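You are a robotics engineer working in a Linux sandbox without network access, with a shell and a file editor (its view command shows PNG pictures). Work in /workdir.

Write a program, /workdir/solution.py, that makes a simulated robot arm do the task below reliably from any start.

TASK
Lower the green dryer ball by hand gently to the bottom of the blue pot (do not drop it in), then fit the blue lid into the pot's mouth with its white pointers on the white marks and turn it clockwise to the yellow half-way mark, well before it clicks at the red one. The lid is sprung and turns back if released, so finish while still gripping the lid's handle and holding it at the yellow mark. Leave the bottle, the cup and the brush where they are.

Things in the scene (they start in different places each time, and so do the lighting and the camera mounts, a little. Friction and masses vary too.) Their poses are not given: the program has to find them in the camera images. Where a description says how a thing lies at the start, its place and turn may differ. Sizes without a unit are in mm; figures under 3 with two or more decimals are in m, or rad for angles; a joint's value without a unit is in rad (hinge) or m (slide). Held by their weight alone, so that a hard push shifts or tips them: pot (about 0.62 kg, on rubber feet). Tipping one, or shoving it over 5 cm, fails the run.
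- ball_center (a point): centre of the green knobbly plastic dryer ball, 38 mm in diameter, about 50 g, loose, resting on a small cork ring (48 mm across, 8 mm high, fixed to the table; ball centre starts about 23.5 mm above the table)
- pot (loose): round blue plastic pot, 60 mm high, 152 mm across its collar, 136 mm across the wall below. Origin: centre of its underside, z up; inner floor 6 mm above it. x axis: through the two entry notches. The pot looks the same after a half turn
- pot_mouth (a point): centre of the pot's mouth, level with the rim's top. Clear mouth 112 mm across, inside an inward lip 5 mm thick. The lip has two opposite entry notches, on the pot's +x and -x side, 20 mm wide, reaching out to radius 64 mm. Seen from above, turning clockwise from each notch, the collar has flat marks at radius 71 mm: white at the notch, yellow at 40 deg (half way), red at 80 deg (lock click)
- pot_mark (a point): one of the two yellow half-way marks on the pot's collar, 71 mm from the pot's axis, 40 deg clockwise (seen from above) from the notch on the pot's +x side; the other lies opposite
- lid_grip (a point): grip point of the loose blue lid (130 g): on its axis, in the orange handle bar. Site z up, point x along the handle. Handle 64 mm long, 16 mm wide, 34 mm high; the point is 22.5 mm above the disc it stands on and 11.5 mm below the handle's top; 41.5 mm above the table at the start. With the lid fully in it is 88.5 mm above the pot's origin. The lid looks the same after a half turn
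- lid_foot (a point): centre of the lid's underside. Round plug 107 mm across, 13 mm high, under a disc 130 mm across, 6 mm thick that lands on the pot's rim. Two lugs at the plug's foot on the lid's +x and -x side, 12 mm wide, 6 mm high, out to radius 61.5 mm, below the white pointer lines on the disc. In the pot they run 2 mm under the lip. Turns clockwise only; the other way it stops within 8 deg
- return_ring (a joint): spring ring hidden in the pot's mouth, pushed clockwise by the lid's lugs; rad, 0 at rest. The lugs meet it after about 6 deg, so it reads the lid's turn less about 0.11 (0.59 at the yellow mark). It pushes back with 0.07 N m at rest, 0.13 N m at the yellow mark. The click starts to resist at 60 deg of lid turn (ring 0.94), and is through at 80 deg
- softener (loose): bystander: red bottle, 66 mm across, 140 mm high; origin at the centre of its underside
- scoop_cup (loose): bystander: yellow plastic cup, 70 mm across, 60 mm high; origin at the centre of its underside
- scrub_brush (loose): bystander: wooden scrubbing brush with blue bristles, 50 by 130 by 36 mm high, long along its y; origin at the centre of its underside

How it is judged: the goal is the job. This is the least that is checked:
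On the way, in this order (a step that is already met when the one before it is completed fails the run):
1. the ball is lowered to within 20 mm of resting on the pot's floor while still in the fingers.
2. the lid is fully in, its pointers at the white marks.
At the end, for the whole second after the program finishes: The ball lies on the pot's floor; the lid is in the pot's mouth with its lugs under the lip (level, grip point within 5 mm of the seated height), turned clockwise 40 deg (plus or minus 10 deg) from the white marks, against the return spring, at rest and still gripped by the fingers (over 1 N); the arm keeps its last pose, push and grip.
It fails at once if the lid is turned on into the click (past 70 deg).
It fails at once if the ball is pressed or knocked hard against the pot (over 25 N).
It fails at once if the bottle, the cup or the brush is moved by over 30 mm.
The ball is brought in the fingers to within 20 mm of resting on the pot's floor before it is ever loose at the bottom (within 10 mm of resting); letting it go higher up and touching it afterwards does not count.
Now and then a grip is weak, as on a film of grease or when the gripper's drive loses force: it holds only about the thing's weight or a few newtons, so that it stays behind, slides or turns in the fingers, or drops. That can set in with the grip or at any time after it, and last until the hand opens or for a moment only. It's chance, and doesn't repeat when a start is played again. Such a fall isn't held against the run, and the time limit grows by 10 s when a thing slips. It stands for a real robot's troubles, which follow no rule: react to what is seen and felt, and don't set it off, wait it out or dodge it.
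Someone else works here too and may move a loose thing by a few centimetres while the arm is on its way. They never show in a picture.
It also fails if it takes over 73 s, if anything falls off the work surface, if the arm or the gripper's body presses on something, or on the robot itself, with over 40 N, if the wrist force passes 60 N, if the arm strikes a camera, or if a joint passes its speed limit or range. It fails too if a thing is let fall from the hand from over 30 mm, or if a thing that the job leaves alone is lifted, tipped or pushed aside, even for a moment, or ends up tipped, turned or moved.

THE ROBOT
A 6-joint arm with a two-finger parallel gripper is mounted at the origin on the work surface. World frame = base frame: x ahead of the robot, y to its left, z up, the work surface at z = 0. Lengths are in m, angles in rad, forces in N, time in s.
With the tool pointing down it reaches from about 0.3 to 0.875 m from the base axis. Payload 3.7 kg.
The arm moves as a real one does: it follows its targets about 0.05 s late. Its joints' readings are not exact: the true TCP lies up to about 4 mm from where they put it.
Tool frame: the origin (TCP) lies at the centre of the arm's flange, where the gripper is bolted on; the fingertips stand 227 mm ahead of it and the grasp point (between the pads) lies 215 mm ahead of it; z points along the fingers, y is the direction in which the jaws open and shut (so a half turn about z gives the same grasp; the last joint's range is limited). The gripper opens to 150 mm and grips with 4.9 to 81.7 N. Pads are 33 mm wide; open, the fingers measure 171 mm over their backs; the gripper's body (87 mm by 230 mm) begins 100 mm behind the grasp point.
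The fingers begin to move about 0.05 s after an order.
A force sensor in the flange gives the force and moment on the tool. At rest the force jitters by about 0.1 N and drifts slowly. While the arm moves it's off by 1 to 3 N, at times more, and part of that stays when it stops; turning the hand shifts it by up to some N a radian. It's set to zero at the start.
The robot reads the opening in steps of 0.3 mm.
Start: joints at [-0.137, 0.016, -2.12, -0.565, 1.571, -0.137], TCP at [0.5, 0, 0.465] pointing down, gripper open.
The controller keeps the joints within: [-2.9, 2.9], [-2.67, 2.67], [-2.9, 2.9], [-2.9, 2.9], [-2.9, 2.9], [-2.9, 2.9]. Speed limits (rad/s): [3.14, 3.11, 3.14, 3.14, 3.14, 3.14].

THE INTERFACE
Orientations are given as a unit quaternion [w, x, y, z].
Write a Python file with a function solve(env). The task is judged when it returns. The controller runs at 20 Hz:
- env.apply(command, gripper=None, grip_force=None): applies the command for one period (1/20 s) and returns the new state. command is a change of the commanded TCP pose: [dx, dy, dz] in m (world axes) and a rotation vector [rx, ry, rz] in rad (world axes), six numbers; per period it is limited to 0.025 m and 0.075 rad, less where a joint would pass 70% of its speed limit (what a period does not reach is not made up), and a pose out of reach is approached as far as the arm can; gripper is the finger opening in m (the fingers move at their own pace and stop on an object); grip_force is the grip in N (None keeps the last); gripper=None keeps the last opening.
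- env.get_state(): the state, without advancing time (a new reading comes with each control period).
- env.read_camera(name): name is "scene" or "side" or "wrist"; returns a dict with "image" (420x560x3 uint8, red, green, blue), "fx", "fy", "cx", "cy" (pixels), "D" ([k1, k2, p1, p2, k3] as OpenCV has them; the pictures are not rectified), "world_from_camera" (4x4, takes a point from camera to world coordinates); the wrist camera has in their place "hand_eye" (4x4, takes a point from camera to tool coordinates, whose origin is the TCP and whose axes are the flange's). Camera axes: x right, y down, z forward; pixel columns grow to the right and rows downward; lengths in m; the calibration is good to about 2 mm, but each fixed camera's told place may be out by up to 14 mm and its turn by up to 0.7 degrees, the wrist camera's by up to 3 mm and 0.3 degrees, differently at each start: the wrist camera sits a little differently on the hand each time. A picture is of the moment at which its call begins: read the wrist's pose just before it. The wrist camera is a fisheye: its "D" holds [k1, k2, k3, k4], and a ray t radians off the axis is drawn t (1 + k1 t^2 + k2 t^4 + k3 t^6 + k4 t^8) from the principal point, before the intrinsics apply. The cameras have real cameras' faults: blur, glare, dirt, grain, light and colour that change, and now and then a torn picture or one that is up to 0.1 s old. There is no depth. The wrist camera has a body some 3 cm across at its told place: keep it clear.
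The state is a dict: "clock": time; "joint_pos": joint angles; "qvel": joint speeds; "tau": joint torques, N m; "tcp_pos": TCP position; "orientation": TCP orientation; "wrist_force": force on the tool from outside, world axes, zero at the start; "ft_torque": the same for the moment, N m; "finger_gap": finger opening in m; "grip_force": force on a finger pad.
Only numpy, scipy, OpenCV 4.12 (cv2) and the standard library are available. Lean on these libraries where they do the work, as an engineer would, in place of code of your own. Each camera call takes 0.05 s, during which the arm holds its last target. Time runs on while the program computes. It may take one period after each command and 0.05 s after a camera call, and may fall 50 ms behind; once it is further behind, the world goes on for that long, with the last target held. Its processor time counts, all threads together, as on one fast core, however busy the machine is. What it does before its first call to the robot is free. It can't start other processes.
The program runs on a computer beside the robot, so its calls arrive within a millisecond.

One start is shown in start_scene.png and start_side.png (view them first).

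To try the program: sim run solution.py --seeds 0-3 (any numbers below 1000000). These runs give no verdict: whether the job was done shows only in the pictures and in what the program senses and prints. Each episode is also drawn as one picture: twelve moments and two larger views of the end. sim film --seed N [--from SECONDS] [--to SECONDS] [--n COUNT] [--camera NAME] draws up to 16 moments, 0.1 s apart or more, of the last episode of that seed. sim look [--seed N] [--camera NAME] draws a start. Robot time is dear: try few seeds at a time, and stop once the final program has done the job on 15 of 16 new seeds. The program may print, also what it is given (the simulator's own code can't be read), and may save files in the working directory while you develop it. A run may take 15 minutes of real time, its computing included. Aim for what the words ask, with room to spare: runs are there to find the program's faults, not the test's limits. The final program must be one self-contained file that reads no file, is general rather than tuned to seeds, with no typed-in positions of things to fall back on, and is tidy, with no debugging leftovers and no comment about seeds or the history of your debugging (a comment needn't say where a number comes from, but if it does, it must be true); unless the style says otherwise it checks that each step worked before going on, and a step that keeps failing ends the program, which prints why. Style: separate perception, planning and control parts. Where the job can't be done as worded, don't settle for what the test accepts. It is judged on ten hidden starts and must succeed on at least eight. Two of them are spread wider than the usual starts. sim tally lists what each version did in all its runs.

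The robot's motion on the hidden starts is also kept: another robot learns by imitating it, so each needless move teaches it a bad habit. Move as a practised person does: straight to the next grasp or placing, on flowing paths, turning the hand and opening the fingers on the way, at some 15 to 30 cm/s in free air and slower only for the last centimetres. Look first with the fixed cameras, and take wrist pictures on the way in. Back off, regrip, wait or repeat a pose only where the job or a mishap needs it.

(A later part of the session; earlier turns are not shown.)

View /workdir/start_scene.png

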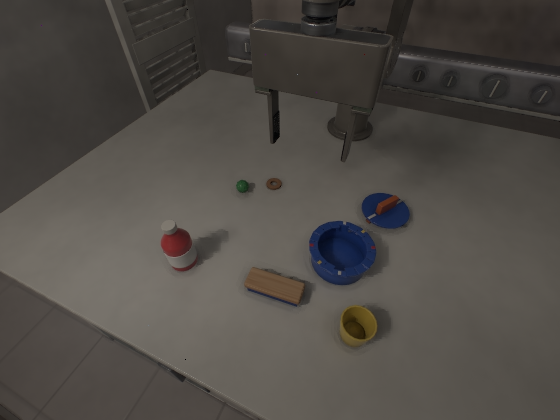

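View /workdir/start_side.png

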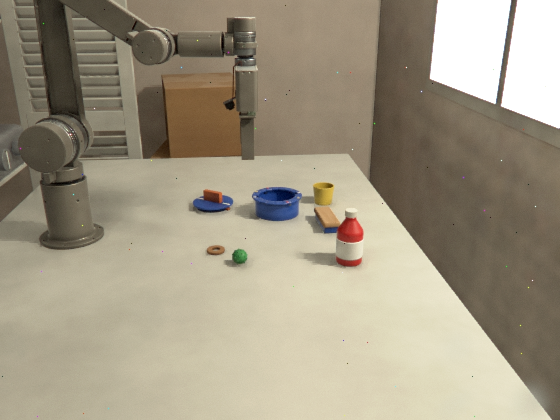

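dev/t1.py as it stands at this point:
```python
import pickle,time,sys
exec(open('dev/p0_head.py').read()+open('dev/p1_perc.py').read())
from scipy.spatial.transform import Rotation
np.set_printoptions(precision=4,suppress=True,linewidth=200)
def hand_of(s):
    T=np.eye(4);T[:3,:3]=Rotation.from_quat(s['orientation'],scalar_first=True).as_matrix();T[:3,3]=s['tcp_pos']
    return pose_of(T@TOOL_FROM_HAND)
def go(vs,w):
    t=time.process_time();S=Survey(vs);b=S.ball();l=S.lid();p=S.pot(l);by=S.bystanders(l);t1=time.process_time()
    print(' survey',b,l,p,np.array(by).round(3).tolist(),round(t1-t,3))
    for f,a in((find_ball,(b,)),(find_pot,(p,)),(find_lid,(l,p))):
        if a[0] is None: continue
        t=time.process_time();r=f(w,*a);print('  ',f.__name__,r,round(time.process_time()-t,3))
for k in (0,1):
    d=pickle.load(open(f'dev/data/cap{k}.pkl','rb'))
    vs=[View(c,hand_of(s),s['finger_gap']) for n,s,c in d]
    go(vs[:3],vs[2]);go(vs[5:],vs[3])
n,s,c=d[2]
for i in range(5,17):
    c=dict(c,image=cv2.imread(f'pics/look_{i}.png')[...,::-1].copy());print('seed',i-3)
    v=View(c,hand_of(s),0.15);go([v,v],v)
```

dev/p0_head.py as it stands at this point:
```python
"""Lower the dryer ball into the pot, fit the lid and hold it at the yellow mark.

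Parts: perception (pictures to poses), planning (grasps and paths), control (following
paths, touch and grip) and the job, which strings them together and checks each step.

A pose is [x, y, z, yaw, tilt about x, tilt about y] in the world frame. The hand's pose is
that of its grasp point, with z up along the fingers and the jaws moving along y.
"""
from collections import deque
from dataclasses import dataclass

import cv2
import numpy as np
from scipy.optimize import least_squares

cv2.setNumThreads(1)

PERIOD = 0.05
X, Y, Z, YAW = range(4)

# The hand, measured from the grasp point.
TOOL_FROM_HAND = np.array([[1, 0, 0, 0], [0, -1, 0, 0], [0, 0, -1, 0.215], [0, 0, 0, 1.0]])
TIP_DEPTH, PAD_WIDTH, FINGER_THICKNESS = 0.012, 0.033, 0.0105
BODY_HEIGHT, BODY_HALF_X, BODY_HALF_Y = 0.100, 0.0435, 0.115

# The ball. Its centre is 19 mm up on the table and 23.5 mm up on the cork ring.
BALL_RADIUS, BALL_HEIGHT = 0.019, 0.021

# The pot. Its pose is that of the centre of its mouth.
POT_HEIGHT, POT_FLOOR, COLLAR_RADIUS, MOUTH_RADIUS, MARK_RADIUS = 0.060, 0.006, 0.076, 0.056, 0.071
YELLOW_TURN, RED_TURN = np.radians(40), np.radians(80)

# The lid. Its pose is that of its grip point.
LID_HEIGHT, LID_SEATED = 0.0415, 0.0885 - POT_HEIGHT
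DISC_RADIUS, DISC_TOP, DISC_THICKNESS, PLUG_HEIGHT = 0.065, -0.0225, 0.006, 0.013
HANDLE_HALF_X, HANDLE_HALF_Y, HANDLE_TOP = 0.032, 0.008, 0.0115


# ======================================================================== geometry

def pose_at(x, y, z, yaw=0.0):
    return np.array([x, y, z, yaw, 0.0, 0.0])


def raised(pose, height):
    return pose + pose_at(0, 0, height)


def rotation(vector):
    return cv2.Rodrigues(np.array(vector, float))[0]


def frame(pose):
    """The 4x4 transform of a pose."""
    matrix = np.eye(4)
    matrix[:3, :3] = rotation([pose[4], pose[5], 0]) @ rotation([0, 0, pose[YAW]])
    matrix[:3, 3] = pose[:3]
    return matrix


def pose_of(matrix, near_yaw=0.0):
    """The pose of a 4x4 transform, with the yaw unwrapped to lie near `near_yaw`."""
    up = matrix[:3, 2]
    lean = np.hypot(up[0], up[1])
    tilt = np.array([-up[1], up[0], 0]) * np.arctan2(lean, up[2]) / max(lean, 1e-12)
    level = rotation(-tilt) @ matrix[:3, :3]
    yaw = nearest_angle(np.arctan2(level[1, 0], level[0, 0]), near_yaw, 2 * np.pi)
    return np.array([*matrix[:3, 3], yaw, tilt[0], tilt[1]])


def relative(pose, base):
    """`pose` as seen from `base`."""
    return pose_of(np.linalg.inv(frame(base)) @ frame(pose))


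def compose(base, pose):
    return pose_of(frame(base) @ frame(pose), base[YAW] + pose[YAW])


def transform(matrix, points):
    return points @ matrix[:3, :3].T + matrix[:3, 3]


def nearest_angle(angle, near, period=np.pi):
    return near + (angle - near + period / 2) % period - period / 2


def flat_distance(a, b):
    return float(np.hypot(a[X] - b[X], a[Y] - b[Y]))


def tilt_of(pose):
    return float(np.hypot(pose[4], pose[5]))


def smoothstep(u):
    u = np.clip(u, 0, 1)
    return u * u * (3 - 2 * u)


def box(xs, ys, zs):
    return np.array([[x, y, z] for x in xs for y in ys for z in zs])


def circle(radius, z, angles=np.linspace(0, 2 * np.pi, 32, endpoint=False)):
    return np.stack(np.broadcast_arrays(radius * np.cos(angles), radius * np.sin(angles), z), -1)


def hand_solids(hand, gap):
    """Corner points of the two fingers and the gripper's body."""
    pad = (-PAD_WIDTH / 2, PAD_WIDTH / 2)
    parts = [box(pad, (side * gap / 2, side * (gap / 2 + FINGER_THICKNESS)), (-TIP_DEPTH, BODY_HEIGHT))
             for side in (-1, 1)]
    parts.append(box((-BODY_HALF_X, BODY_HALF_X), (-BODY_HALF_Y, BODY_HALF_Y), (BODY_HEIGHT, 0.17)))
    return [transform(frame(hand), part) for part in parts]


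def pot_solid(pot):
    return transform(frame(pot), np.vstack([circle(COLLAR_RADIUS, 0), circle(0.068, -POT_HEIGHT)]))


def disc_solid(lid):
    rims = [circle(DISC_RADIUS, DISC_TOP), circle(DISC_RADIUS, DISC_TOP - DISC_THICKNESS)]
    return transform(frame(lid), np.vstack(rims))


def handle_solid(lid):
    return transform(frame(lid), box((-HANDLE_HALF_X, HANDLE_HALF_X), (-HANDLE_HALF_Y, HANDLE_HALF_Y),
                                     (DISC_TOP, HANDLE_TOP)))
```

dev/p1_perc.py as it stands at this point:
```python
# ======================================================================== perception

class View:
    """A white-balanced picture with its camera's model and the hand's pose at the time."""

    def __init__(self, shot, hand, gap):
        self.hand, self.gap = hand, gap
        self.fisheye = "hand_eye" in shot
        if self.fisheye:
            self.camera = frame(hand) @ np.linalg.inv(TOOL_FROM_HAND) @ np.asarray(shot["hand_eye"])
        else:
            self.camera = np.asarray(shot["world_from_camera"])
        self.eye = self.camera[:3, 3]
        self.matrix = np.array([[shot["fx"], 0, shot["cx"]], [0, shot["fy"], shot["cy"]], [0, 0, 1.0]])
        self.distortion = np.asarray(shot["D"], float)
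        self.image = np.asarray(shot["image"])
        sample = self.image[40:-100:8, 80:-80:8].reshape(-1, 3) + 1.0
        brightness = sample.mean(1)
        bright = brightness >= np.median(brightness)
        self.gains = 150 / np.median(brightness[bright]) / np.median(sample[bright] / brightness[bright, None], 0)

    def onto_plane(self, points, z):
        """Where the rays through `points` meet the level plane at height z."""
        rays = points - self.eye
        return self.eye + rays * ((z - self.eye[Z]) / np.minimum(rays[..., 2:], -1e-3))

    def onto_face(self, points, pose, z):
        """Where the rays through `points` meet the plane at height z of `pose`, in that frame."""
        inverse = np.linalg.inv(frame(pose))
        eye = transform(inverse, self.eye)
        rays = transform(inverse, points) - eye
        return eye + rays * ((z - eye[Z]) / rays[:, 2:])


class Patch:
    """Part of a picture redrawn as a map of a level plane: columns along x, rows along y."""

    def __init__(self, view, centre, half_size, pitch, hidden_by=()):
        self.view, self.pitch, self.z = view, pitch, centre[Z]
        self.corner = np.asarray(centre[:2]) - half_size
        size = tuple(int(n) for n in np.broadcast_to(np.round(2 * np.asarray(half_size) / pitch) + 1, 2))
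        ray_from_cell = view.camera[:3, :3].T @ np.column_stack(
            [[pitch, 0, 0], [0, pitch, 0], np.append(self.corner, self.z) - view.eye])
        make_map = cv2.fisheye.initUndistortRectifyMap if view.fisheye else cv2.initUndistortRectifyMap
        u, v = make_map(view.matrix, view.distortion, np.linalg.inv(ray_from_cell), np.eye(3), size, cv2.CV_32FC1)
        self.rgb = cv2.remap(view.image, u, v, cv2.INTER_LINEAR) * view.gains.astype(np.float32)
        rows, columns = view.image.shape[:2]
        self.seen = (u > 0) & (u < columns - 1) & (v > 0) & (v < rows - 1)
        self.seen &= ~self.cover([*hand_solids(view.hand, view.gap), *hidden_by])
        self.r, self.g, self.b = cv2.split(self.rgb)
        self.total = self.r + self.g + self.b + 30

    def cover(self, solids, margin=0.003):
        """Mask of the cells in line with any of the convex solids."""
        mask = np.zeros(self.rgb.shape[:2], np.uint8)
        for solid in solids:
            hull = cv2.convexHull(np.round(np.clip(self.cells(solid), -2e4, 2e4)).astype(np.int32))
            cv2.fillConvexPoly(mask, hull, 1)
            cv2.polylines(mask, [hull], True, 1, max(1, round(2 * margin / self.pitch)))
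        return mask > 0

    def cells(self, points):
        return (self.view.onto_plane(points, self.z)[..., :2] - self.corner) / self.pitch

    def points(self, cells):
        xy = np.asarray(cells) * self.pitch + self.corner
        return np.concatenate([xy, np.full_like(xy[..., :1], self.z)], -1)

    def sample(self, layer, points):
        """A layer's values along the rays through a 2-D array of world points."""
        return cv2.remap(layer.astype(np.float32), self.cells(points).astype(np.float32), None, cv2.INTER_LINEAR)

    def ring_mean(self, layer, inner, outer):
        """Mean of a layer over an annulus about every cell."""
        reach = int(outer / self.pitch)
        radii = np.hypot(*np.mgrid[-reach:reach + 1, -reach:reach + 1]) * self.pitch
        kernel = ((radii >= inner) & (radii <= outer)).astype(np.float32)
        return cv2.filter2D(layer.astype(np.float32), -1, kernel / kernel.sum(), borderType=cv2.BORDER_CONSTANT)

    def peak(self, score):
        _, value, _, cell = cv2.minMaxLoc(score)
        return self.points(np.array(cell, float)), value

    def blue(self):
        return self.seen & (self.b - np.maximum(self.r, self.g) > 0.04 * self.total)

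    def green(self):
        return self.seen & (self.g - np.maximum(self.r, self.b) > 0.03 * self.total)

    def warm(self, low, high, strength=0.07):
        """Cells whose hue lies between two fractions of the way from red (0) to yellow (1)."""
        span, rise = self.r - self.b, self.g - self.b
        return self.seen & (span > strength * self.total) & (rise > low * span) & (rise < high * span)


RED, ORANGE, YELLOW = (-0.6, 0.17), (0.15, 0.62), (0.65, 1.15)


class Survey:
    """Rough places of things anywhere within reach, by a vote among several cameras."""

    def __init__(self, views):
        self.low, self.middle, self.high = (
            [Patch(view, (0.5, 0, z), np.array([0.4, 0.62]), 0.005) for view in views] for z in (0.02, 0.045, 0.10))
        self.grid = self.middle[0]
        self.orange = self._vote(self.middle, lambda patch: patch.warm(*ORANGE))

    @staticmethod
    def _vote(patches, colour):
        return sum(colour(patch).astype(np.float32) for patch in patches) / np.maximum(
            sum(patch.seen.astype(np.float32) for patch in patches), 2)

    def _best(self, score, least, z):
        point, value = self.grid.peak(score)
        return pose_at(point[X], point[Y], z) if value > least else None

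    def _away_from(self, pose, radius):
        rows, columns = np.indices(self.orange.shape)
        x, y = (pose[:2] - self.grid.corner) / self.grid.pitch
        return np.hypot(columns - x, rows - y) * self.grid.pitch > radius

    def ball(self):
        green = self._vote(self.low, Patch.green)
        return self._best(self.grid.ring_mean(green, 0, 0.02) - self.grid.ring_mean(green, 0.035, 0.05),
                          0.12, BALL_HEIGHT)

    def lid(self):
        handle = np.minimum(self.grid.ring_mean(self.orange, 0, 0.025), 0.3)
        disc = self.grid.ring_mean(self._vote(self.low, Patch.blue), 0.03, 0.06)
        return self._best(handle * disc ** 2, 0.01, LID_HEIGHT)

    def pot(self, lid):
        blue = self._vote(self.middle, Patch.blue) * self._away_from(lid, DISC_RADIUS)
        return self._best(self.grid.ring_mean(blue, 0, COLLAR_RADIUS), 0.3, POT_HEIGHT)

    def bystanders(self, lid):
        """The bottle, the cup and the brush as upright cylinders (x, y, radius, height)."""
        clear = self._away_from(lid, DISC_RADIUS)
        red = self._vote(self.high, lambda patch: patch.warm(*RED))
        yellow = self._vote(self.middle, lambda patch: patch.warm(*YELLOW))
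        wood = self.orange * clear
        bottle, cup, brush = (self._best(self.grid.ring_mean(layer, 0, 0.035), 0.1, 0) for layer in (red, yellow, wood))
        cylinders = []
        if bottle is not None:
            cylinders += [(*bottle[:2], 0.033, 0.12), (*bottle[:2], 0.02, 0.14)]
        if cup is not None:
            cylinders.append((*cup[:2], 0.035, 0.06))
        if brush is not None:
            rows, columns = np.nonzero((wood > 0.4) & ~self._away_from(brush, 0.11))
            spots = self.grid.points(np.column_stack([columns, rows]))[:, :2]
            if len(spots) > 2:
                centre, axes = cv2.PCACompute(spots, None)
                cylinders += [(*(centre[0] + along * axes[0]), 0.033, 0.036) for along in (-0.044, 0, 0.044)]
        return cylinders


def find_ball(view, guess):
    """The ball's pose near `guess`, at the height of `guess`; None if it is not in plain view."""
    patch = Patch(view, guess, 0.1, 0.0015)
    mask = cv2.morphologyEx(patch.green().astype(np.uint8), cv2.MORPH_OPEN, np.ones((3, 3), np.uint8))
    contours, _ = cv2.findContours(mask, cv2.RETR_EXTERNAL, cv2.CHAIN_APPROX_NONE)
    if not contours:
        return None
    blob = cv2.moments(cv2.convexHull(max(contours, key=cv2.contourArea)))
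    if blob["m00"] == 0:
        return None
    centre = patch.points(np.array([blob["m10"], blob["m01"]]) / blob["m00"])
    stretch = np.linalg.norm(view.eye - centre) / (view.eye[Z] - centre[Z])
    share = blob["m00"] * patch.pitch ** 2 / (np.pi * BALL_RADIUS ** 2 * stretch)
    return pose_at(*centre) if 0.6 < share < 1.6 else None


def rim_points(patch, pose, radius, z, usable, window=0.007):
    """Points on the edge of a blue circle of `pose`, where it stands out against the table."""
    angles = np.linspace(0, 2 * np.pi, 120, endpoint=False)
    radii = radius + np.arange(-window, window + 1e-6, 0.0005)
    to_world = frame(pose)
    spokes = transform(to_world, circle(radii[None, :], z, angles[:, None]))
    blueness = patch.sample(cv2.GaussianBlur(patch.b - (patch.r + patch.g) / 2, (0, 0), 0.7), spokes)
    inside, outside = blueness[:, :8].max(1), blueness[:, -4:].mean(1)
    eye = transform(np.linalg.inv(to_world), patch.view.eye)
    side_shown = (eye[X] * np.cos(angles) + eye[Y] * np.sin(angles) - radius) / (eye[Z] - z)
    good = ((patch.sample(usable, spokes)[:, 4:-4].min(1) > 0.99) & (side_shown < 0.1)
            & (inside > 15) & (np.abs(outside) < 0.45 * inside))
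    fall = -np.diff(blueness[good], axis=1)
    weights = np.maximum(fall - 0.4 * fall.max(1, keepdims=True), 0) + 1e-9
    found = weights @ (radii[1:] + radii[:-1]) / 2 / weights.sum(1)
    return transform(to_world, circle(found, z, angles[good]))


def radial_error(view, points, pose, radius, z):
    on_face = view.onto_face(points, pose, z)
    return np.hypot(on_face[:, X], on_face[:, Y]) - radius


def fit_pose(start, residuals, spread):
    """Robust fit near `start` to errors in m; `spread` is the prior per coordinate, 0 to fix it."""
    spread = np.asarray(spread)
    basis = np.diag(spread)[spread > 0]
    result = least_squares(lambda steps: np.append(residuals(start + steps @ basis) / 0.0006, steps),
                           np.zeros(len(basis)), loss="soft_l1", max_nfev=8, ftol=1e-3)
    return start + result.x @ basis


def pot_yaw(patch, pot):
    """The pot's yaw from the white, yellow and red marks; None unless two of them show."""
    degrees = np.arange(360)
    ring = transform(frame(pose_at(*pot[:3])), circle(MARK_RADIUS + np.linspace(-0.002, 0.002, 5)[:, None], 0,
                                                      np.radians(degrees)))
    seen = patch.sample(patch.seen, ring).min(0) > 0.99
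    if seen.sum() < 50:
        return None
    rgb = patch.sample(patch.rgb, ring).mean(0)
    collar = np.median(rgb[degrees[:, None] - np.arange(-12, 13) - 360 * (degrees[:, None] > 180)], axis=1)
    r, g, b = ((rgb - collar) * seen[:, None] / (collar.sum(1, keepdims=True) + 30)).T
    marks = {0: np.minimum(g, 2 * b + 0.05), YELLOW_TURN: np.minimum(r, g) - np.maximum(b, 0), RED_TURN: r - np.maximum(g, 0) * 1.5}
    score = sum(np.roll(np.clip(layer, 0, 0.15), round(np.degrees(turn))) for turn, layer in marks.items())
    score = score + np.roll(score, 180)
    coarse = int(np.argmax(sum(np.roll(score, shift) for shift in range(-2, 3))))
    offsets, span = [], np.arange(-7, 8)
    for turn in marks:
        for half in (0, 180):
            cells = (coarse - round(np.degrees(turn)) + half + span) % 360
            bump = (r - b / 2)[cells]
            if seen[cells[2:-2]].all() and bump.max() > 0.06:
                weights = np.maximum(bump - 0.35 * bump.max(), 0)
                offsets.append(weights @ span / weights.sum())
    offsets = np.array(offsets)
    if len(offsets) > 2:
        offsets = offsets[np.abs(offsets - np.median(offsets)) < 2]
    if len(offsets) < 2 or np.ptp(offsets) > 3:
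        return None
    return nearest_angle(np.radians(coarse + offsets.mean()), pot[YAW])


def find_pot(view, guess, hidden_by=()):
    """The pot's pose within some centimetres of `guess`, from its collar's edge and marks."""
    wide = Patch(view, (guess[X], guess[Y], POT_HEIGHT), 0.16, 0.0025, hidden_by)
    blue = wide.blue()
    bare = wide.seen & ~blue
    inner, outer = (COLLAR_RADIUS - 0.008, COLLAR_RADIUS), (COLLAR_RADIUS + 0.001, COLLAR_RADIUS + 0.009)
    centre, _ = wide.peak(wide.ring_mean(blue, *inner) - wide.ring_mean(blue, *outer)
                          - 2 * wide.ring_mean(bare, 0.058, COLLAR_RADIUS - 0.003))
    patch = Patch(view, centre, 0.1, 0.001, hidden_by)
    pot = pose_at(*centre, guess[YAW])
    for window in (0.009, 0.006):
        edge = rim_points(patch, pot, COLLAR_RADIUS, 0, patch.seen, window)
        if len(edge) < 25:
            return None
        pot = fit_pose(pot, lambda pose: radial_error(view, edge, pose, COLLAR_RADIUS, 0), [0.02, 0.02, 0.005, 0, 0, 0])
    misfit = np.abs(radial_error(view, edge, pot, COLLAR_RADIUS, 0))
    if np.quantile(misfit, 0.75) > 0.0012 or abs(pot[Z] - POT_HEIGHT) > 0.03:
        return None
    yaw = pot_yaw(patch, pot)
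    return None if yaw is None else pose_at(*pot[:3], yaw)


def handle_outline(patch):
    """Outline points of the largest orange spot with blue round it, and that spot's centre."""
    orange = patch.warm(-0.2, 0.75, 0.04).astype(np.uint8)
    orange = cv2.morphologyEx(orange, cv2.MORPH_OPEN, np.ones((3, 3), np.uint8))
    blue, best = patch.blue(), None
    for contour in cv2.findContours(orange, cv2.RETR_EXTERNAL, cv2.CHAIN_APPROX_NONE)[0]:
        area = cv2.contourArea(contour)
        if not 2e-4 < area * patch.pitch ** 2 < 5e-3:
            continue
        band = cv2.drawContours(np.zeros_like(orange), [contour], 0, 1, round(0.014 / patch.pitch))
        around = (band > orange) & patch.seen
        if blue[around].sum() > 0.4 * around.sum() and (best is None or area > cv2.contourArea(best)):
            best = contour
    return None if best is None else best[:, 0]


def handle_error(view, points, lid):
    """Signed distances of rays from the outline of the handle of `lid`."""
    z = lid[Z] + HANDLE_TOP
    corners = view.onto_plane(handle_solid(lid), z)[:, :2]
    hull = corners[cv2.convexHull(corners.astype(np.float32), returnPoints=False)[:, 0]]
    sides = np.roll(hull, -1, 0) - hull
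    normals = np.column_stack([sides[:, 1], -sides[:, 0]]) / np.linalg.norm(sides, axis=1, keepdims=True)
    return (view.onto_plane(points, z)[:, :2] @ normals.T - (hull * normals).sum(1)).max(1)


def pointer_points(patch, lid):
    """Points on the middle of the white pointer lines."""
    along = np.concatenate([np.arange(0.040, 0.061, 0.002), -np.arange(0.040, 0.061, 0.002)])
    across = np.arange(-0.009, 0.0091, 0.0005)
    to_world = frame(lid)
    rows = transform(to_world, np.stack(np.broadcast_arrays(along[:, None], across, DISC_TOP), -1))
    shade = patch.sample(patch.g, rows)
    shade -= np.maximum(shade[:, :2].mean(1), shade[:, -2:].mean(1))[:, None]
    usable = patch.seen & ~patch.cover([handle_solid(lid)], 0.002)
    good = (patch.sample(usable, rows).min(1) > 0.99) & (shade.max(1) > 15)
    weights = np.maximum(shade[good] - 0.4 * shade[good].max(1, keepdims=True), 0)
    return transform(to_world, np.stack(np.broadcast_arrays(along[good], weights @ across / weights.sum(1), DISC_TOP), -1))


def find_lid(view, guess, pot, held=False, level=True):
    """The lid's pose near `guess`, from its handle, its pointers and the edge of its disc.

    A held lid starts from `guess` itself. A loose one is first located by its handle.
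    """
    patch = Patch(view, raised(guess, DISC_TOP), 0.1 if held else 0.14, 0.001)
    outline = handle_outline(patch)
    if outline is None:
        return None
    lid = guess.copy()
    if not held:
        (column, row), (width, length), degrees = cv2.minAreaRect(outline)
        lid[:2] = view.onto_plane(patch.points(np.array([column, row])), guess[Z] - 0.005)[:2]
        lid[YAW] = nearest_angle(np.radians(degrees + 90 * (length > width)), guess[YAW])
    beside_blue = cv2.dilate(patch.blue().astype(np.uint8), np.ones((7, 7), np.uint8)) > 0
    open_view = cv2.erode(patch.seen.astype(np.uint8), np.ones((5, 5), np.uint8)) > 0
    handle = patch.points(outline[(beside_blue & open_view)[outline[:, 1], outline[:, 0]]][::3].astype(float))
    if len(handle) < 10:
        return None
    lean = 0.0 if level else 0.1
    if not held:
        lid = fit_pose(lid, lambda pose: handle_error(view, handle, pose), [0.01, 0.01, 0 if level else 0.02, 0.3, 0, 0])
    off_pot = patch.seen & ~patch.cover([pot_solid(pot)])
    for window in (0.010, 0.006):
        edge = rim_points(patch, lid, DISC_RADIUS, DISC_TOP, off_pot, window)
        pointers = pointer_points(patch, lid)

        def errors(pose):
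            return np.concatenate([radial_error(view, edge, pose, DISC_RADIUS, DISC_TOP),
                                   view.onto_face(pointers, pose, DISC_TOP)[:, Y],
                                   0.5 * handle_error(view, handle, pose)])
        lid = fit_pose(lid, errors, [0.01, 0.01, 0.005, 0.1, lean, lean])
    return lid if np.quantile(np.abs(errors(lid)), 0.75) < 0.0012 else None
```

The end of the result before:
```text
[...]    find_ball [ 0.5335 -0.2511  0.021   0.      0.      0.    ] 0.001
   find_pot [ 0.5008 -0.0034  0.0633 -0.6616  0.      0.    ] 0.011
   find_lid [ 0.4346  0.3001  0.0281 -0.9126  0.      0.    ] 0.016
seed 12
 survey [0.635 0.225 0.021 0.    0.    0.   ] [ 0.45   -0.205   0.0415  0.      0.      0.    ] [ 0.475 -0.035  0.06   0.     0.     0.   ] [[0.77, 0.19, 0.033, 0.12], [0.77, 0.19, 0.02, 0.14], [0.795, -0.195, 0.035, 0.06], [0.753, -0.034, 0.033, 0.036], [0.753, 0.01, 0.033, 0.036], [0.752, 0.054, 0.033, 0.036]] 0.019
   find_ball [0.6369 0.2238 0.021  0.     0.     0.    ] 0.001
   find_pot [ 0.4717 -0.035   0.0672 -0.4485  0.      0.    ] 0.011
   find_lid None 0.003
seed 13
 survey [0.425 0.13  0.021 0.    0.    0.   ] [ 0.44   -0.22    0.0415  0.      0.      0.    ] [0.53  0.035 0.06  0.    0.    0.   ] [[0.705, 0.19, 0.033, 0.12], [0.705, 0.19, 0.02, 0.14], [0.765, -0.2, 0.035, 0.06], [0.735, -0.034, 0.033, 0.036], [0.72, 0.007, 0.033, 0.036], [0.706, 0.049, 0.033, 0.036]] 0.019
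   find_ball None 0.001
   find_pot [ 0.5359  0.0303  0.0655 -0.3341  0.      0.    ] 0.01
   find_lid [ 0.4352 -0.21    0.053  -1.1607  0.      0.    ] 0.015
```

```bash
cd /workdir; cat > dev/t2.py <<'E'
exec(open('dev/t1.py').read().split('for k in (0,1)')[0])
n,s,c=pickle.load(open(f'dev/data/cap0.pkl','rb'))[2]
rows=[]
for i,b in ((2,(.55,.255)),(3,(.425,.285)),(13,(.425,.13)),(7,(.435,.15)),(4,(.52,.24))):
    c=dict(c,image=cv2.imread(f'pics/look_{i+3}.png')[...,::-1].copy())
    v=View(c,hand_of(s),0.15);p=Patch(v,pose_at(*b,0.021),.1,.0015)
    g=(p.g-np.maximum(p.r,p.b))/p.total; print(g.max())
    rows.append(np.vstack([np.clip(p.rgb,0,255),np.dstack([np.clip(g*1500+50,0,255)]*3)*(0.5+.5*p.seen[...,None]),np.dstack([p.green()*255]*3)]))
cv2.imwrite('dev/a.png',cv2.resize(np.hstack(rows).astype(np.uint8)[...,::-1],None,fx=2,fy=2))
E
python3 dev/t2.py
```

View /workdir/dev/a.png

```text
0.064397484
0.1861696
0.16271345
0.15590803
0.1586935
```

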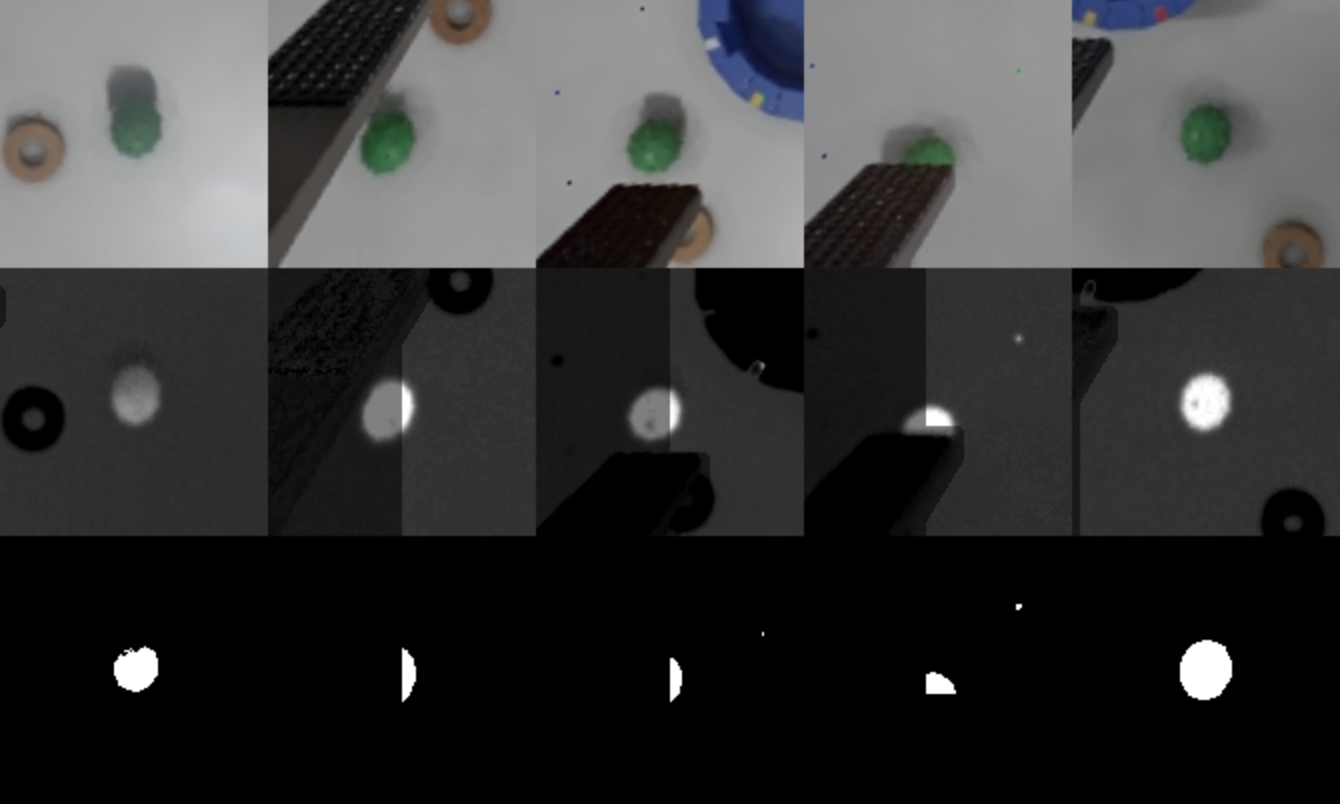

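```bash
cd /workdir; python3 - <<'E'
import re
p=open('dev/p0_head.py').read()
p=p.replace('''    """Corner points of the two fingers and the gripper's body."""''','''    """Corner points of what blocks a camera's view: the two fingers and the body's narrow underside."""''')
p=p.replace("parts.append(box((-BODY_HALF_X, BODY_HALF_X), (-BODY_HALF_Y","parts.append(box(pad, (-BODY_HALF_Y")
open('dev/p0_head.py','w').write(p)
p=open('dev/p1_perc.py').read()
p=p.replace('''    def green(self):
        return self.seen & (self.g - np.maximum(self.r, self.b) > 0.03 * self.total)
''','''    def greenness(self):
        return self.seen * (self.g - np.maximum(self.r, self.b)) / self.total
''')
p=p.replace("self._vote(self.low, Patch.green)","self._vote(self.low, lambda patch: patch.greenness() > 0.03)")
p=p.replace('''    mask = cv2.morphologyEx(patch.green().astype(np.uint8), cv2.MORPH_OPEN, np.ones((3, 3), np.uint8))
''','''    green = cv2.medianBlur(patch.greenness(), 5)
    mask = (green > np.clip(0.35 * green.max(), 0.015, 0.05)).astype(np.uint8)
''')
p=p.replace('''    collar = np.median(rgb[degrees[:, None] - np.arange(-12, 13) - 360 * (degrees[:, None] > 180)], axis=1)
''','''    collar = median_filter(rgb, size=(25, 1), mode="wrap")
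''')
open('dev/p1_perc.py','w').write(p)
p=open('dev/p0_head.py').read()
p=p.replace("from scipy.optimize import least_squares","from scipy.ndimage import median_filter\nfrom scipy.optimize import least_squares\nfrom scipy.spatial.transform import Rotation")
open('dev/p0_head.py','w').write(p)
E
cat > dev/p2_plan.py <<'E'
# ======================================================================== planning

SPEED, ACCELERATION, TURN_SPEED = 0.27, 0.7, 0.95
WRIST_RANGE = 2.7


def clearance(hands, gap, obstacles, load=None):
    """Least distance of the hand, and of a load (radius, depth below the grasp point), from
    upright cylinders (x, y, radius, height), for each of the hand's poses."""
    hands, obstacles = np.atleast_2d(hands), np.array(obstacles).reshape(-1, 4)
    dx, dy = (obstacles[:, axis] - hands[:, axis, None] for axis in (X, Y))
    cos, sin = np.cos(hands[:, YAW, None]), np.sin(hands[:, YAW, None])
    along, across = np.abs(cos * dx + sin * dy), np.abs(cos * dy - sin * dx)
    parts = [(PAD_WIDTH / 2, gap / 2 + FINGER_THICKNESS, 0, -TIP_DEPTH), (BODY_HALF_X, BODY_HALF_Y, 0, BODY_HEIGHT)]
    if load:
        parts.append((0, 0, load[0], -load[1]))
    least = np.full(len(hands), np.inf)
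    for half_x, half_y, radius, bottom in parts:
        beside = np.hypot(np.maximum(along - half_x, 0), np.maximum(across - half_y, 0)) - radius - obstacles[:, 2]
        above = hands[:, Z, None] + bottom - obstacles[:, 3]
        least = np.minimum(least, np.maximum(beside, above).min(1, initial=np.inf))
    return least


def wrist_allows(pose, yaw):
    return abs(yaw - np.arctan2(pose[Y], pose[X])) < WRIST_RANGE


def plan_ball_grasp(ball, yaw_now, gap, obstacles):
    """The grasp on the ball with room round the hand and the least turning."""
    yaws = [yaw for yaw in yaw_now + np.radians(np.arange(-90, 91, 5)) if wrist_allows(ball, yaw)]
    grasps = np.array([pose_at(*ball[:3], yaw) for yaw in yaws])
    room = np.minimum(clearance(grasps, gap, obstacles), 0.035)
    return grasps[np.argmax(room - 0.008 * np.abs(grasps[:, YAW] - yaw_now))]


def plan_lid_yaws(lid, pot, yaw_now):
    """The hand's yaws for taking the lid and for putting it in, with the least turning in all."""
    turns = np.pi * np.arange(-2, 3)
    pairs = [(take, put) for take in nearest_angle(lid[YAW], 0) + turns for put in nearest_angle(pot[YAW], 0) + turns
             if wrist_allows(lid, take) and wrist_allows(pot, put) and wrist_allows(pot, put - YELLOW_TURN)]
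    return min(pairs, key=lambda pair: 0.6 * abs(pair[0] - yaw_now) + abs(pair[1] - pair[0]))


def plan_arch(start, goal, rise, drop, gap, obstacles, load=None):
    """Poses that go straight up by `rise`, over the lowest arch that clears the obstacles, and
    straight down by `drop`. Returns them with the index at which the straight descent begins."""
    first, last = raised(start, rise), raised(goal, drop)
    u = np.linspace(0, 1, 81)[:, None]
    span = flat_distance(first, last)
    best = None
    for extra in np.arange(0, 0.25, 0.015):
        top = last[Z] + min(0.25 * span, 0.05) + extra
        if rise > 0:
            top = max(top, first[Z] + min(0.2 * span, 0.03))
        second, third = raised(first, max(top - first[Z], 0)), raised(last, top - last[Z])
        arch = (1 - u) ** 3 * first + 3 * u * (1 - u) ** 2 * second + 3 * u ** 2 * (1 - u) * third + u ** 3 * last
        room = clearance(arch, gap, obstacles, load)
        from_ends = np.minimum(room[0] + 0.3 * np.hypot(*(arch - first)[:, :2].T),
                               room[-1] + 0.3 * np.hypot(*(arch - last)[:, :2].T))
        shortfall = np.max(np.minimum(from_ends, 0.025) - room)
        if best is None or shortfall < best[0] - 0.001:
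            best = shortfall, arch
        if shortfall < 0.002:
            break
    up = np.linspace(start, first, 20, endpoint=False)
    return np.vstack([up, best[1], np.linspace(last, goal, 41)[1:]]), len(up) + len(u) - 1


class Path:
    """Poses travelled with limited speed and acceleration. The goal may shift on the way.

    The last `slow_length` is taken at `slow_speed`, and the path ends at rest.
    """

    def __init__(self, poses, gate=None, slow_length=0.0, slow_speed=SPEED, speed=0.0):
        self.poses = np.array(poses)
        self.gate = len(poses) - 1 if gate is None else gate
        self.slow_length, self.slow_speed = slow_length, slow_speed
        self._schedule(speed)

    def _schedule(self, speed):
        steps = np.diff(self.poses, axis=0)
        travel = np.linalg.norm(steps[:, :3], axis=1)
        lengths = np.maximum(np.maximum(travel, np.linalg.norm(steps[:, 3:], axis=1) * SPEED / TURN_SPEED), 1e-7)
        self.to_go = np.append(np.cumsum(lengths[::-1])[::-1], 0)
        headings = steps[:, :3] / lengths[:, None]
        bend = np.linalg.norm(np.diff(headings, axis=0), axis=1) / np.maximum(lengths[1:], 0.004)
        limit = np.concatenate([[speed], np.minimum(SPEED, np.sqrt(2 * ACCELERATION / (bend + 1e-9))), [0]])
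        limit = np.where(self.to_go < self.slow_length, np.minimum(limit, self.slow_speed), limit)
        reach = 2 * ACCELERATION * self.to_go
        speeding_up = np.minimum.accumulate(limit ** 2 + reach) - reach
        slowing_down = np.minimum.accumulate((limit ** 2 - reach)[::-1])[::-1] + reach
        slowing_down[0] = speeding_up[0] if speed == 0 else slowing_down[1] + reach[0] - reach[1]
        self.speeds = np.sqrt(np.maximum(np.minimum(speeding_up, slowing_down), 0))
        self.times = np.append(0, np.cumsum(2 * lengths / np.maximum(self.speeds[1:] + self.speeds[:-1], 1e-3)))
        self.time = 0.0

    @property
    def goal(self):
        return self.poses[-1]

    @property
    def done(self):
        return self.time >= self.times[-1]

    @property
    def remaining(self):
        return float(np.interp(self.time, self.times, self.to_go))

    @property
    def to_gate(self):
        return self.remaining - self.to_go[self.gate]

    def ahead(self, seconds):
        return np.array([np.interp(self.time + seconds, self.times, column) for column in self.poses.T])

    def retarget(self, goal):
        """Bend the rest of the path to a new goal. False if too little of it is left for that."""
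        shift = goal - self.goal
        size = max(np.hypot(shift[X], shift[Y]), 0.03 * abs(shift[YAW]))
        if size > 0.004 + 0.7 * max(self.to_gate, 0):
            return False
        if self.done:
            return True
        blend = min(max(self.to_gate, 0.008), self.remaining)
        passed = int(np.searchsorted(self.times, self.time, side="right"))
        weights = smoothstep((self.remaining - self.to_go[passed:]) / blend)
        speed = float(np.interp(self.time, self.times, self.speeds))
        self.poses = np.vstack([self.ahead(0), self.poses[passed:] + weights[:, None] * shift])
        self.gate = max(self.gate - passed + 1, 0)
        self._schedule(speed)
        return True


E
cat > dev/p3_ctrl.py <<'E'
# ======================================================================== control

class Mishap(Exception):
    """A step did not work; the job recovers and tries it again."""


class Arm:
    """The robot in terms of the hand's pose, with a short memory of what it sensed."""

    def __init__(self, env):
        self.env = env
        self.poses, self.forces = deque(maxlen=8), deque(maxlen=8)
        self._note(env.get_state())
        self.target = self.pose.copy()

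    def _note(self, state):
        tool = np.eye(4)
        tool[:3, :3] = Rotation.from_quat(state["orientation"], scalar_first=True).as_matrix()
        tool[:3, 3] = state["tcp_pos"]
        self.pose = pose_of(tool @ TOOL_FROM_HAND, self.poses[-1][YAW] if self.poses else 0.0)
        self.clock, self.gap, self.grip = state["clock"], state["finger_gap"], state["grip_force"]
        self.force, self.moment = np.array(state["wrist_force"]), np.array(state["ft_torque"])
        self.poses.append(self.pose)
        self.forces.append(self.force)

    def step(self, pose=None, gap=None, grip=None):
        """Command a pose for one period, as far as the limits on a step allow."""
        old = frame(self.target) @ np.linalg.inv(TOOL_FROM_HAND)
        for _ in range(2):
            pose = self.target if pose is None else pose
            new = frame(pose) @ np.linalg.inv(TOOL_FROM_HAND)
            move, turn = new[:3, 3] - old[:3, 3], Rotation.from_matrix(new[:3, :3] @ old[:3, :3].T).as_rotvec()
            excess = max(np.linalg.norm(move) / 0.024, np.linalg.norm(turn) / 0.073)
            if excess <= 1:
                break
            pose = self.target + (pose - self.target) / (1.01 * excess)
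        self.target = np.array(pose)
        self._note(self.env.apply(np.concatenate([move, turn]), gripper=gap, grip_force=grip))

    def wait(self, seconds):
        for _ in range(round(seconds / PERIOD)):
            self.step()

    def look(self, camera="wrist"):
        state = self.env.get_state()
        if state["clock"] > self.clock:
            self._note(state)
        view = View(self.env.read_camera(camera), self.pose, self.gap)
        view.earlier_hands = list(self.poses)[-2:-4:-1]
        self._note(self.env.get_state())
        return view

    def follow(self, path, watch=None, check=None, touch=None, look_every=5):
        """Travel a path. `watch` gets wrist pictures, `check` runs every period, and on the slow
        part an upward force over `touch` ends the move. Returns whether it touched."""
        since_look = look_every - 2
        rest = self.force
        while not path.done:
            since_look += 1
            looking = watch is not None and since_look >= look_every and path.remaining > 0.008
            self.step(path.ahead(1.5 * PERIOD if looking else PERIOD))
            path.time += PERIOD
            if looking:
                view = self.look()
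                path.time += PERIOD
                watch(view)
                since_look = 0
            if check:
                check()
            if touch and path.remaining < path.slow_length:
                if self.force[Z] - np.median(self.forces, axis=0)[Z] > touch:
                    return True
            elif np.linalg.norm(self.force - rest) > 18:
                self.step(self.poses[-3])
                raise Mishap("the hand ran into something")
        self.step(path.goal)
        return False

    def close(self, grip):
        """Close the fingers until they stop."""
        self.step(gap=0.0, grip=grip)
        for count in range(30):
            before = self.gap
            self.step()
            if count > 1 and before - self.gap < 0.0005:
                break

    def release(self, gap):
        """Open the fingers to `gap`, and return once they are well on their way."""
        wanted = min(self.gap + 0.008, gap - 0.002)
        self.step(gap=gap)
        for _ in range(20):
            if self.gap > wanted:
                break
            self.step()


E
cat > dev/p4_job.py <<'E'
# ======================================================================== the job

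def log(*a):
    print(*a)

class Job:
    def __init__(self, env):
        self.arm = Arm(env)

    def obstacles(self, lid=True):
        things = [*self.bystanders, (*self.pot[:2], COLLAR_RADIUS, POT_HEIGHT)]
        if lid:
            things += [(*self.lid[:2], DISC_RADIUS, self.lid[Z] + DISC_TOP), (*self.lid[:2], 0.033, self.lid[Z] + HANDLE_TOP)]
        return things

    def run(self):
        arm = self.arm
        views = [arm.look(n) for n in ("scene", "side", "wrist")]
        s = Survey(views)
        self.ball, self.lid = s.ball(), s.lid()
        self.pot = s.pot(self.lid)
        self.bystanders = s.bystanders(self.lid)
        p = find_pot(views[2], self.pot); l = find_lid(views[2], self.lid, self.pot)
        if p is not None: self.pot = pose_at(*p[:2], POT_HEIGHT, p[YAW])
        if l is not None: self.lid = pose_at(*l[:2], LID_HEIGHT, l[YAW])
        log(self.ball, self.pot, self.lid)
        g = plan_ball_grasp(raised(self.ball, 0.002), arm.pose[YAW], 0.07, self.obstacles())
        path = Path(*plan_arch(arm.target, g, 0, 0.05, 0.07, self.obstacles()), 0.015, 0.08)
        def watch(view):
            b = find_ball(view, self.ball); log(arm.clock, 'ball', b, path.remaining)
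            if b is not None:
                self.ball = b
                path.retarget(pose_at(*b[:2], g[Z], g[YAW]))
        arm.step(gap=0.07)
        arm.follow(path, watch)
        arm.close(8); log(arm.clock, 'gap', arm.gap, arm.grip)
        take, put = plan_lid_yaws(self.lid, self.pot, arm.pose[YAW])
        goal = pose_at(*self.pot[:2], g[Z] - 0.001, take)
        path = Path(*plan_arch(arm.target, goal, 0.02, 0.07, 0.04, self.obstacles(), (0.019, 0.021)), 0.014, 0.025)
        def watch(view):
            p = find_pot(view, self.pot); log(arm.clock, 'pot', p, path.remaining)
            if p is not None and path.to_gate > -0.01:
                self.pot = pose_at(*p[:2], POT_HEIGHT, p[YAW])
                path.retarget(pose_at(*p[:2], goal[Z], take))
        t = arm.follow(path, watch, touch=2.0); log(arm.clock, 'touch', t, arm.pose, arm.force)
        arm.release(0.06)
        goal = pose_at(*self.lid[:3], take)
        path = Path(*plan_arch(arm.target, goal, 0.06, 0.04, 0.06, self.obstacles()), 0.015, 0.08)
        def watch(view):
            l = find_lid(view, self.lid, self.pot); log(arm.clock, 'lid', l, path.remaining)
            if l is not None:
                self.lid = pose_at(*l[:2], LID_HEIGHT, l[YAW])
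                path.retarget(pose_at(*self.lid[:3], nearest_angle(l[YAW], take)))
        arm.follow(path, watch)
        arm.close(40); log(arm.clock, 'gap', arm.gap, arm.grip)
        self.held = np.zeros(6)
        take = arm.target[YAW]
        def goal():
            seat = pose_at(*self.pot[:2], POT_HEIGHT + LID_SEATED - 0.004, nearest_angle(self.pot[YAW], put))
            return compose(seat, relative(np.zeros(6), pose_at(*self.held[:2], 0, self.held[YAW])))
        path = Path(*plan_arch(arm.target, goal(), 0.015, 0.03, 0.016, self.obstacles(False), (0.065, 0.0415)), 0.028, 0.025)
        def watch(view):
            l = find_lid(view, compose(view.hand, self.held), self.pot, held=True, level=False)
            if l is not None:
                l = relative(l, view.hand)
                if flat_distance(view.hand, self.pot) > 0.13: self.held = l
            p = find_pot(view, self.pot, [disc_solid(compose(view.hand, self.held))]); log(arm.clock, 'held', l, 'pot', p, path.remaining)
            if p is not None and path.remaining > 0.018:
                self.pot = pose_at(*p[:2], POT_HEIGHT, p[YAW])
                path.retarget(goal())
        watch(arm.look())
        t = arm.follow(path, watch, touch=3.0, look_every=4); log(arm.clock, 'touch', t, arm.pose, arm.force)
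        for _ in range(6):
            arm.step(); log(arm.clock, arm.pose, arm.target, arm.force)
        if arm.pose[Z] > POT_HEIGHT + LID_SEATED + 0.006: return
        lid = compose(arm.target, self.held)
        poses = [compose(lid - pose_at(0, 0, 0, a), relative(np.zeros(6), self.held)) for a in np.linspace(0, YELLOW_TURN, 40)]
        path = Path(poses, None, 1.0, 0.17)
        arm.follow(path, check=lambda: log(arm.clock, arm.pose, arm.force, arm.moment, arm.gap, arm.grip))
        arm.wait(0.2)
        watch(arm.look())
        arm.look('scene'); arm.look('side')


def solve(env):
    Job(env).run()
E
cat > dev/wrap.py <<'E'

_solve = solve
class _Rec:
    def __init__(s, env): s.env=env; s.log=[]; s.hook=None
    def get_state(s): return s.env.get_state()
    def apply(s, c, gripper=None, grip_force=None):
        if s.hook: c,gripper,grip_force=s.hook(s,c,gripper,grip_force)
        st=s.env.apply(c, gripper=gripper, grip_force=grip_force); s.log.append(('a',np.array(c),gripper,grip_force,st)); return st
    def read_camera(s, n):
        st=s.env.get_state(); c=s.env.read_camera(n); s.log.append(('c',n,st,c)); return c
def solve(env):
    import pickle, traceback, hashlib
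    np.set_printoptions(precision=4, suppress=True, linewidth=200)
    r=_Rec(env); r.hook=globals().get('_hook')
    try: _solve(r)
    except Exception: print(traceback.format_exc())
    h=hashlib.md5(np.asarray([e for e in r.log if e[0]=='c'][0][3]['world_from_camera']).tobytes()).hexdigest()[:5]
    print('LOG',h,'clock',env.get_state()['clock'])
    pickle.dump(r.log,open(f'/workdir/dev/data/{h}.pkl','wb'))
E
cat > dev/build.sh <<'E'
cd /workdir; cat dev/p0_head.py dev/p1_perc.py dev/p2_plan.py dev/p3_ctrl.py dev/p4_job.py > dev/full.py; cat dev/full.py dev/wrap.py > dev/run.py
E
sh dev/build.sh; python3 dev/t1.py | grep -E "find_ball"; sim run dev/run.py --seeds 0
```

```text
   find_ball None 0.001
   find_ball None 0.001
   find_ball [0.4742 0.3039 0.021  0.     0.     0.    ] 0.001
   find_ball [0.4741 0.304  0.021  0.     0.     0.    ] 0.001
   find_ball [0.5511 0.2521 0.021  0.     0.     0.    ] 0.001
   find_ball [0.4144 0.2914 0.021  0.     0.     0.    ] 0.001
   find_ball [0.5194 0.2397 0.021  0.     0.     0.    ] 0.001
   find_ball [ 0.435  -0.2419  0.021   0.      0.      0.    ] 0.001
   find_ball [ 0.4434 -0.3847  0.021   0.      0.      0.    ] 0.001
   find_ball None 0.001
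   find_ball [ 0.5307 -0.2224  0.021   0.      0.      0.    ] 0.001
   find_ball [ 0.6033 -0.1688  0.021   0.      0.      0.    ] 0.001
   find_ball None 0.001
   find_ball [ 0.5333 -0.2507  0.021   0.      0.      0.    ] 0.001
   find_ball [0.637  0.2236 0.021  0.     0.     0.    ] 0.001
   find_ball [0.4133 0.1395 0.021  0.     0.     0.    ] 0.001
seed 0: ran (12.37 s, 0.07 s of it while the program computed)
  peaks (forces smoothed over 0.04 s; joint_speed as a share of its limit): {'wrist_N': 29.42, 'joint_speed': 0.48}
  printed:
    [0.47  0.305 0.021 0.    0.    0.   ] [ 0.508  -0.007   0.06   -0.6753  0.      0.    ] [ 0.5084 -0.26    0.0415 -0.177   0.      0.    ]
    0.425 ball [0.4742 0.304  0.021  0.     0.     0.    ] 0.4008464361590521
    0.725 ball [0.4743 0.3032 0.021  0.     0.     0.    ] 0.338043778210695
    1.025 ball [0.4743 0.3032 0.021  0.     0.     0.    ] 0.2563482341195332
    1.325 ball [0.4746 0.3026 0.021  0.     0.     0.    ] 0.17534670087765783
    1.625 ball [0.4746 0.3017 0.021  0.     0.     0.    ] 0.09382076963720112
    1.925 ball [0.4732 0.3018 0.021  0.     0.     0.    ] 0.025395661877597616
    2.675 gap 0.037515 7.999752759933472
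    2.825 pot [ 0.5078 -0.0052  0.0608 -0.6824  0.      0.    ] 0.437229095749455
    3.125 pot [ 0.5078 -0.0069  0.06   -0.6815  0.      0.    ] 0.3740412015144493
    3.425 pot [ 0.5078 -0.005   0.0615 -0.6752  0.      0.    ] 0.29467032762297063
    3.725 pot [ 0.5079 -0.0059  0.0622 -0.677   0.      0.    ] 0.21178742842048423
    4.025 pot [ 0.5075 -0.0071  0.0614 -0.6815  0.      0.    ] 0.13166424327347392
    4.325 pot [ 0.5077 -0.0072  0.0625 -0.6793  0.      0.    ] 0.06032601299805551
    4.625 pot [ 0.5076 -0.0075  0.0628 -0.6772  0.      0.    ] 0.01525279787883391
    4.925 pot [ 0.5076 -0.0075  0.0629 -0.6745  0.      0.    ] 0.007278592981243894
    5.175 touch True [ 0.5089 -0.0075  0.0256 -0.1772 -0.001  -0.0039] [-0.5931 -1.1679 12.3528]
    5.475 lid [ 0.507  -0.2626  0.0384 -0.1791  0.      0.    ] 0.36968397872344
    5.775 lid [ 0.5074 -0.2626  0.0371 -0.1884  0.      0.    ] 0.3142137513664616
    6.075 lid [ 0.5081 -0.2594  0.0383 -0.1892  0.      0.    ] 0.23527033161825872
    6.375 lid [ 0.5085 -0.2576  0.0401 -0.1854  0.      0.    ] 0.15116249293896458
    6.675 lid [ 0.5081 -0.2573  0.0402 -0.1734  0.      0.    ] 0.06851541989810953
    6.975 lid [ 0.5082 -0.2568  0.0418 -0.1732  0.      0.    ] 0.013820617855070733
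    7.675 gap 0.01586 39.95072364807129
    7.725 held None pot [ 0.5069  0.0068  0.0545 -0.7122  0.      0.    ] 0.3490186750394959
    7.875 held None pot [ 0.5068  0.0072  0.0542 -0.7126  0.      0.    ] 0.3535756939791319
    8.125 held None pot None 0.3058918710485699
    8.375 held None pot None 0.2383918710485699
    8.625 held None pot [ 0.507  -0.0028  0.0564 -0.6617  0.      0.    ] 0.1708918710485698
    8.875 held None pot [ 0.5073 -0.0039  0.0575 -0.6457  0.      0.    ] 0.09386941817076035
    9.125 held None pot None 0.03937924627496228
    9.375 held None pot [ 0.507  -0.0061  0.0608 -0.6787  0.      0.    ] 0.025250175233714017
    9.625 held None pot None 0.02166053805415346
    9.875 held None pot None 0.015410538054153463
    10.125 held None pot None 0.009160538054153459
    10.375 touch True [ 0.5078 -0.0064  0.0895 -0.6789 -0.0011 -0.0026] [-0.0663 -0.8884 16.2382]
    10.425 [ 0.5086 -0.0066  0.0895 -0.6789 -0.0016 -0.0055] [ 0.507  -0.0061  0.0874 -0.6787  0.      0.    ] [-11.2662   0.6925  29.6718]
    10.475 [ 0.5087 -0.0066  0.0895 -0.6789 -0.0017 -0.0058] [ 0.507  -0.0061  0.0874 -0.6787  0.      0.    ] [-8.9917  0.4832 26.2307]
    10.525 [ 0.5087 -0.0066  0.0895 -0.6789 -0.0017 -0.0058] [ 0.507  -0.0061  0.0874 -0.6787  0.      0.    ] [-9.0257  0.6345 25.9956]
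    10.575 [ 0.5087 -0.0066  0.0895 -0.6789 -0.0017 -0.0058] [ 0.507  -0.0061  0.0874 -0.6787  0.      0.    ] [-9.1764  0.6221 26.0853]
    10.625 [ 0.5087 -0.0066  0.0895 -0.6789 -0.0017 -0.0058] [ 0.507  -0.0061  0.0874 -0.6787  0.      0.    ] [-9.1113  0.6821 26.1417]
    10.675 [ 0.5087 -0.0066  0.0895 -0.6789 -0.0017 -0.0058] [ 0.507  -0.0061  0.0874 -0.6787  0.      0.    ] [-9.0719  0.7365 26.1056]
    10.725 [ 0.5086 -0.0066  0.0895 -0.68   -0.0017 -0.0058] [-8.8576  0.3249 25.7713] [0.7857 3.2309 0.2233] 0.01586 39.94948983192444
    10.775 [ 0.5087 -0.0065  0.0895 -0.6861 -0.0013 -0.0059] [-2.4339  1.8913 19.5803] [1.0532 1.5459 0.4011] 0.01586 39.96949911117554
    10.825 [ 0.5088 -0.0063  0.0895 -0.6949 -0.0009 -0.0061] [ 0.3505  1.3947 16.2747] [1.0436 0.9543 0.3585] 0.01586 39.96675431728363
    10.875 [ 0.5088 -0.0063  0.0895 -0.7098 -0.0007 -0.0061] [ 0.7925  1.9433 15.4767] [1.0811 0.8157 0.3319] 0.01586 39.96656835079193
    10.925 [ 0.5088 -0.0063  0.0895 -0.7318 -0.0005 -0.0062] [ 1.2595  1.5535 14.5793] [1.1078 0.7969 0.3303] 0.01586 39.966872334480286
    10.975 [ 0.5088 -0.0062  0.0895 -0.759  -0.0004 -0.0062] [ 3.4893  1.7415 13.6676] [1.1436 0.3946 0.3793] 0.01586 39.969810247421265
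    11.025 [ 0.5088 -0.0062  0.0896 -0.7885 -0.0003 -0.0062] [ 3.9453  0.9613 13.3542] [1.0603 0.2382 0.3434] 0.01586 39.96733009815216
    Traceback (most recent call last):
      File "/workdir/dev/run.py", line 799, in solve
        try: _solve(r)
             ~~~~~~^^^
      File "/workdir/dev/run.py", line 784, in solve
        Job(env).run()
        ~~~~~~~~~~~~^^
      File "/workdir/dev/run.py", line 777, in run
        arm.follow(path, check=lambda: log(arm.clock, arm.pose, arm.force, arm.moment, arm.gap, arm.grip))
        ~~~~~~~~~~^^^^^^^^^^^^^^^^^^^^^^^^^^^^^^^^^^^^^^^^^^^^^^^^^^^^^^^^^^^^^^^^^^^^^^^^^^^^^^^^^^^^^^^^
      File "/workdir/dev/run.py", line 676, in follow
        raise Mishap("the hand ran into something")
    program.Mishap: the hand ran into something
    
    LOG 54342 clock 11.075
seed 0 drawn, picture: /workdir/pics/film_3_0.png
1 run
```

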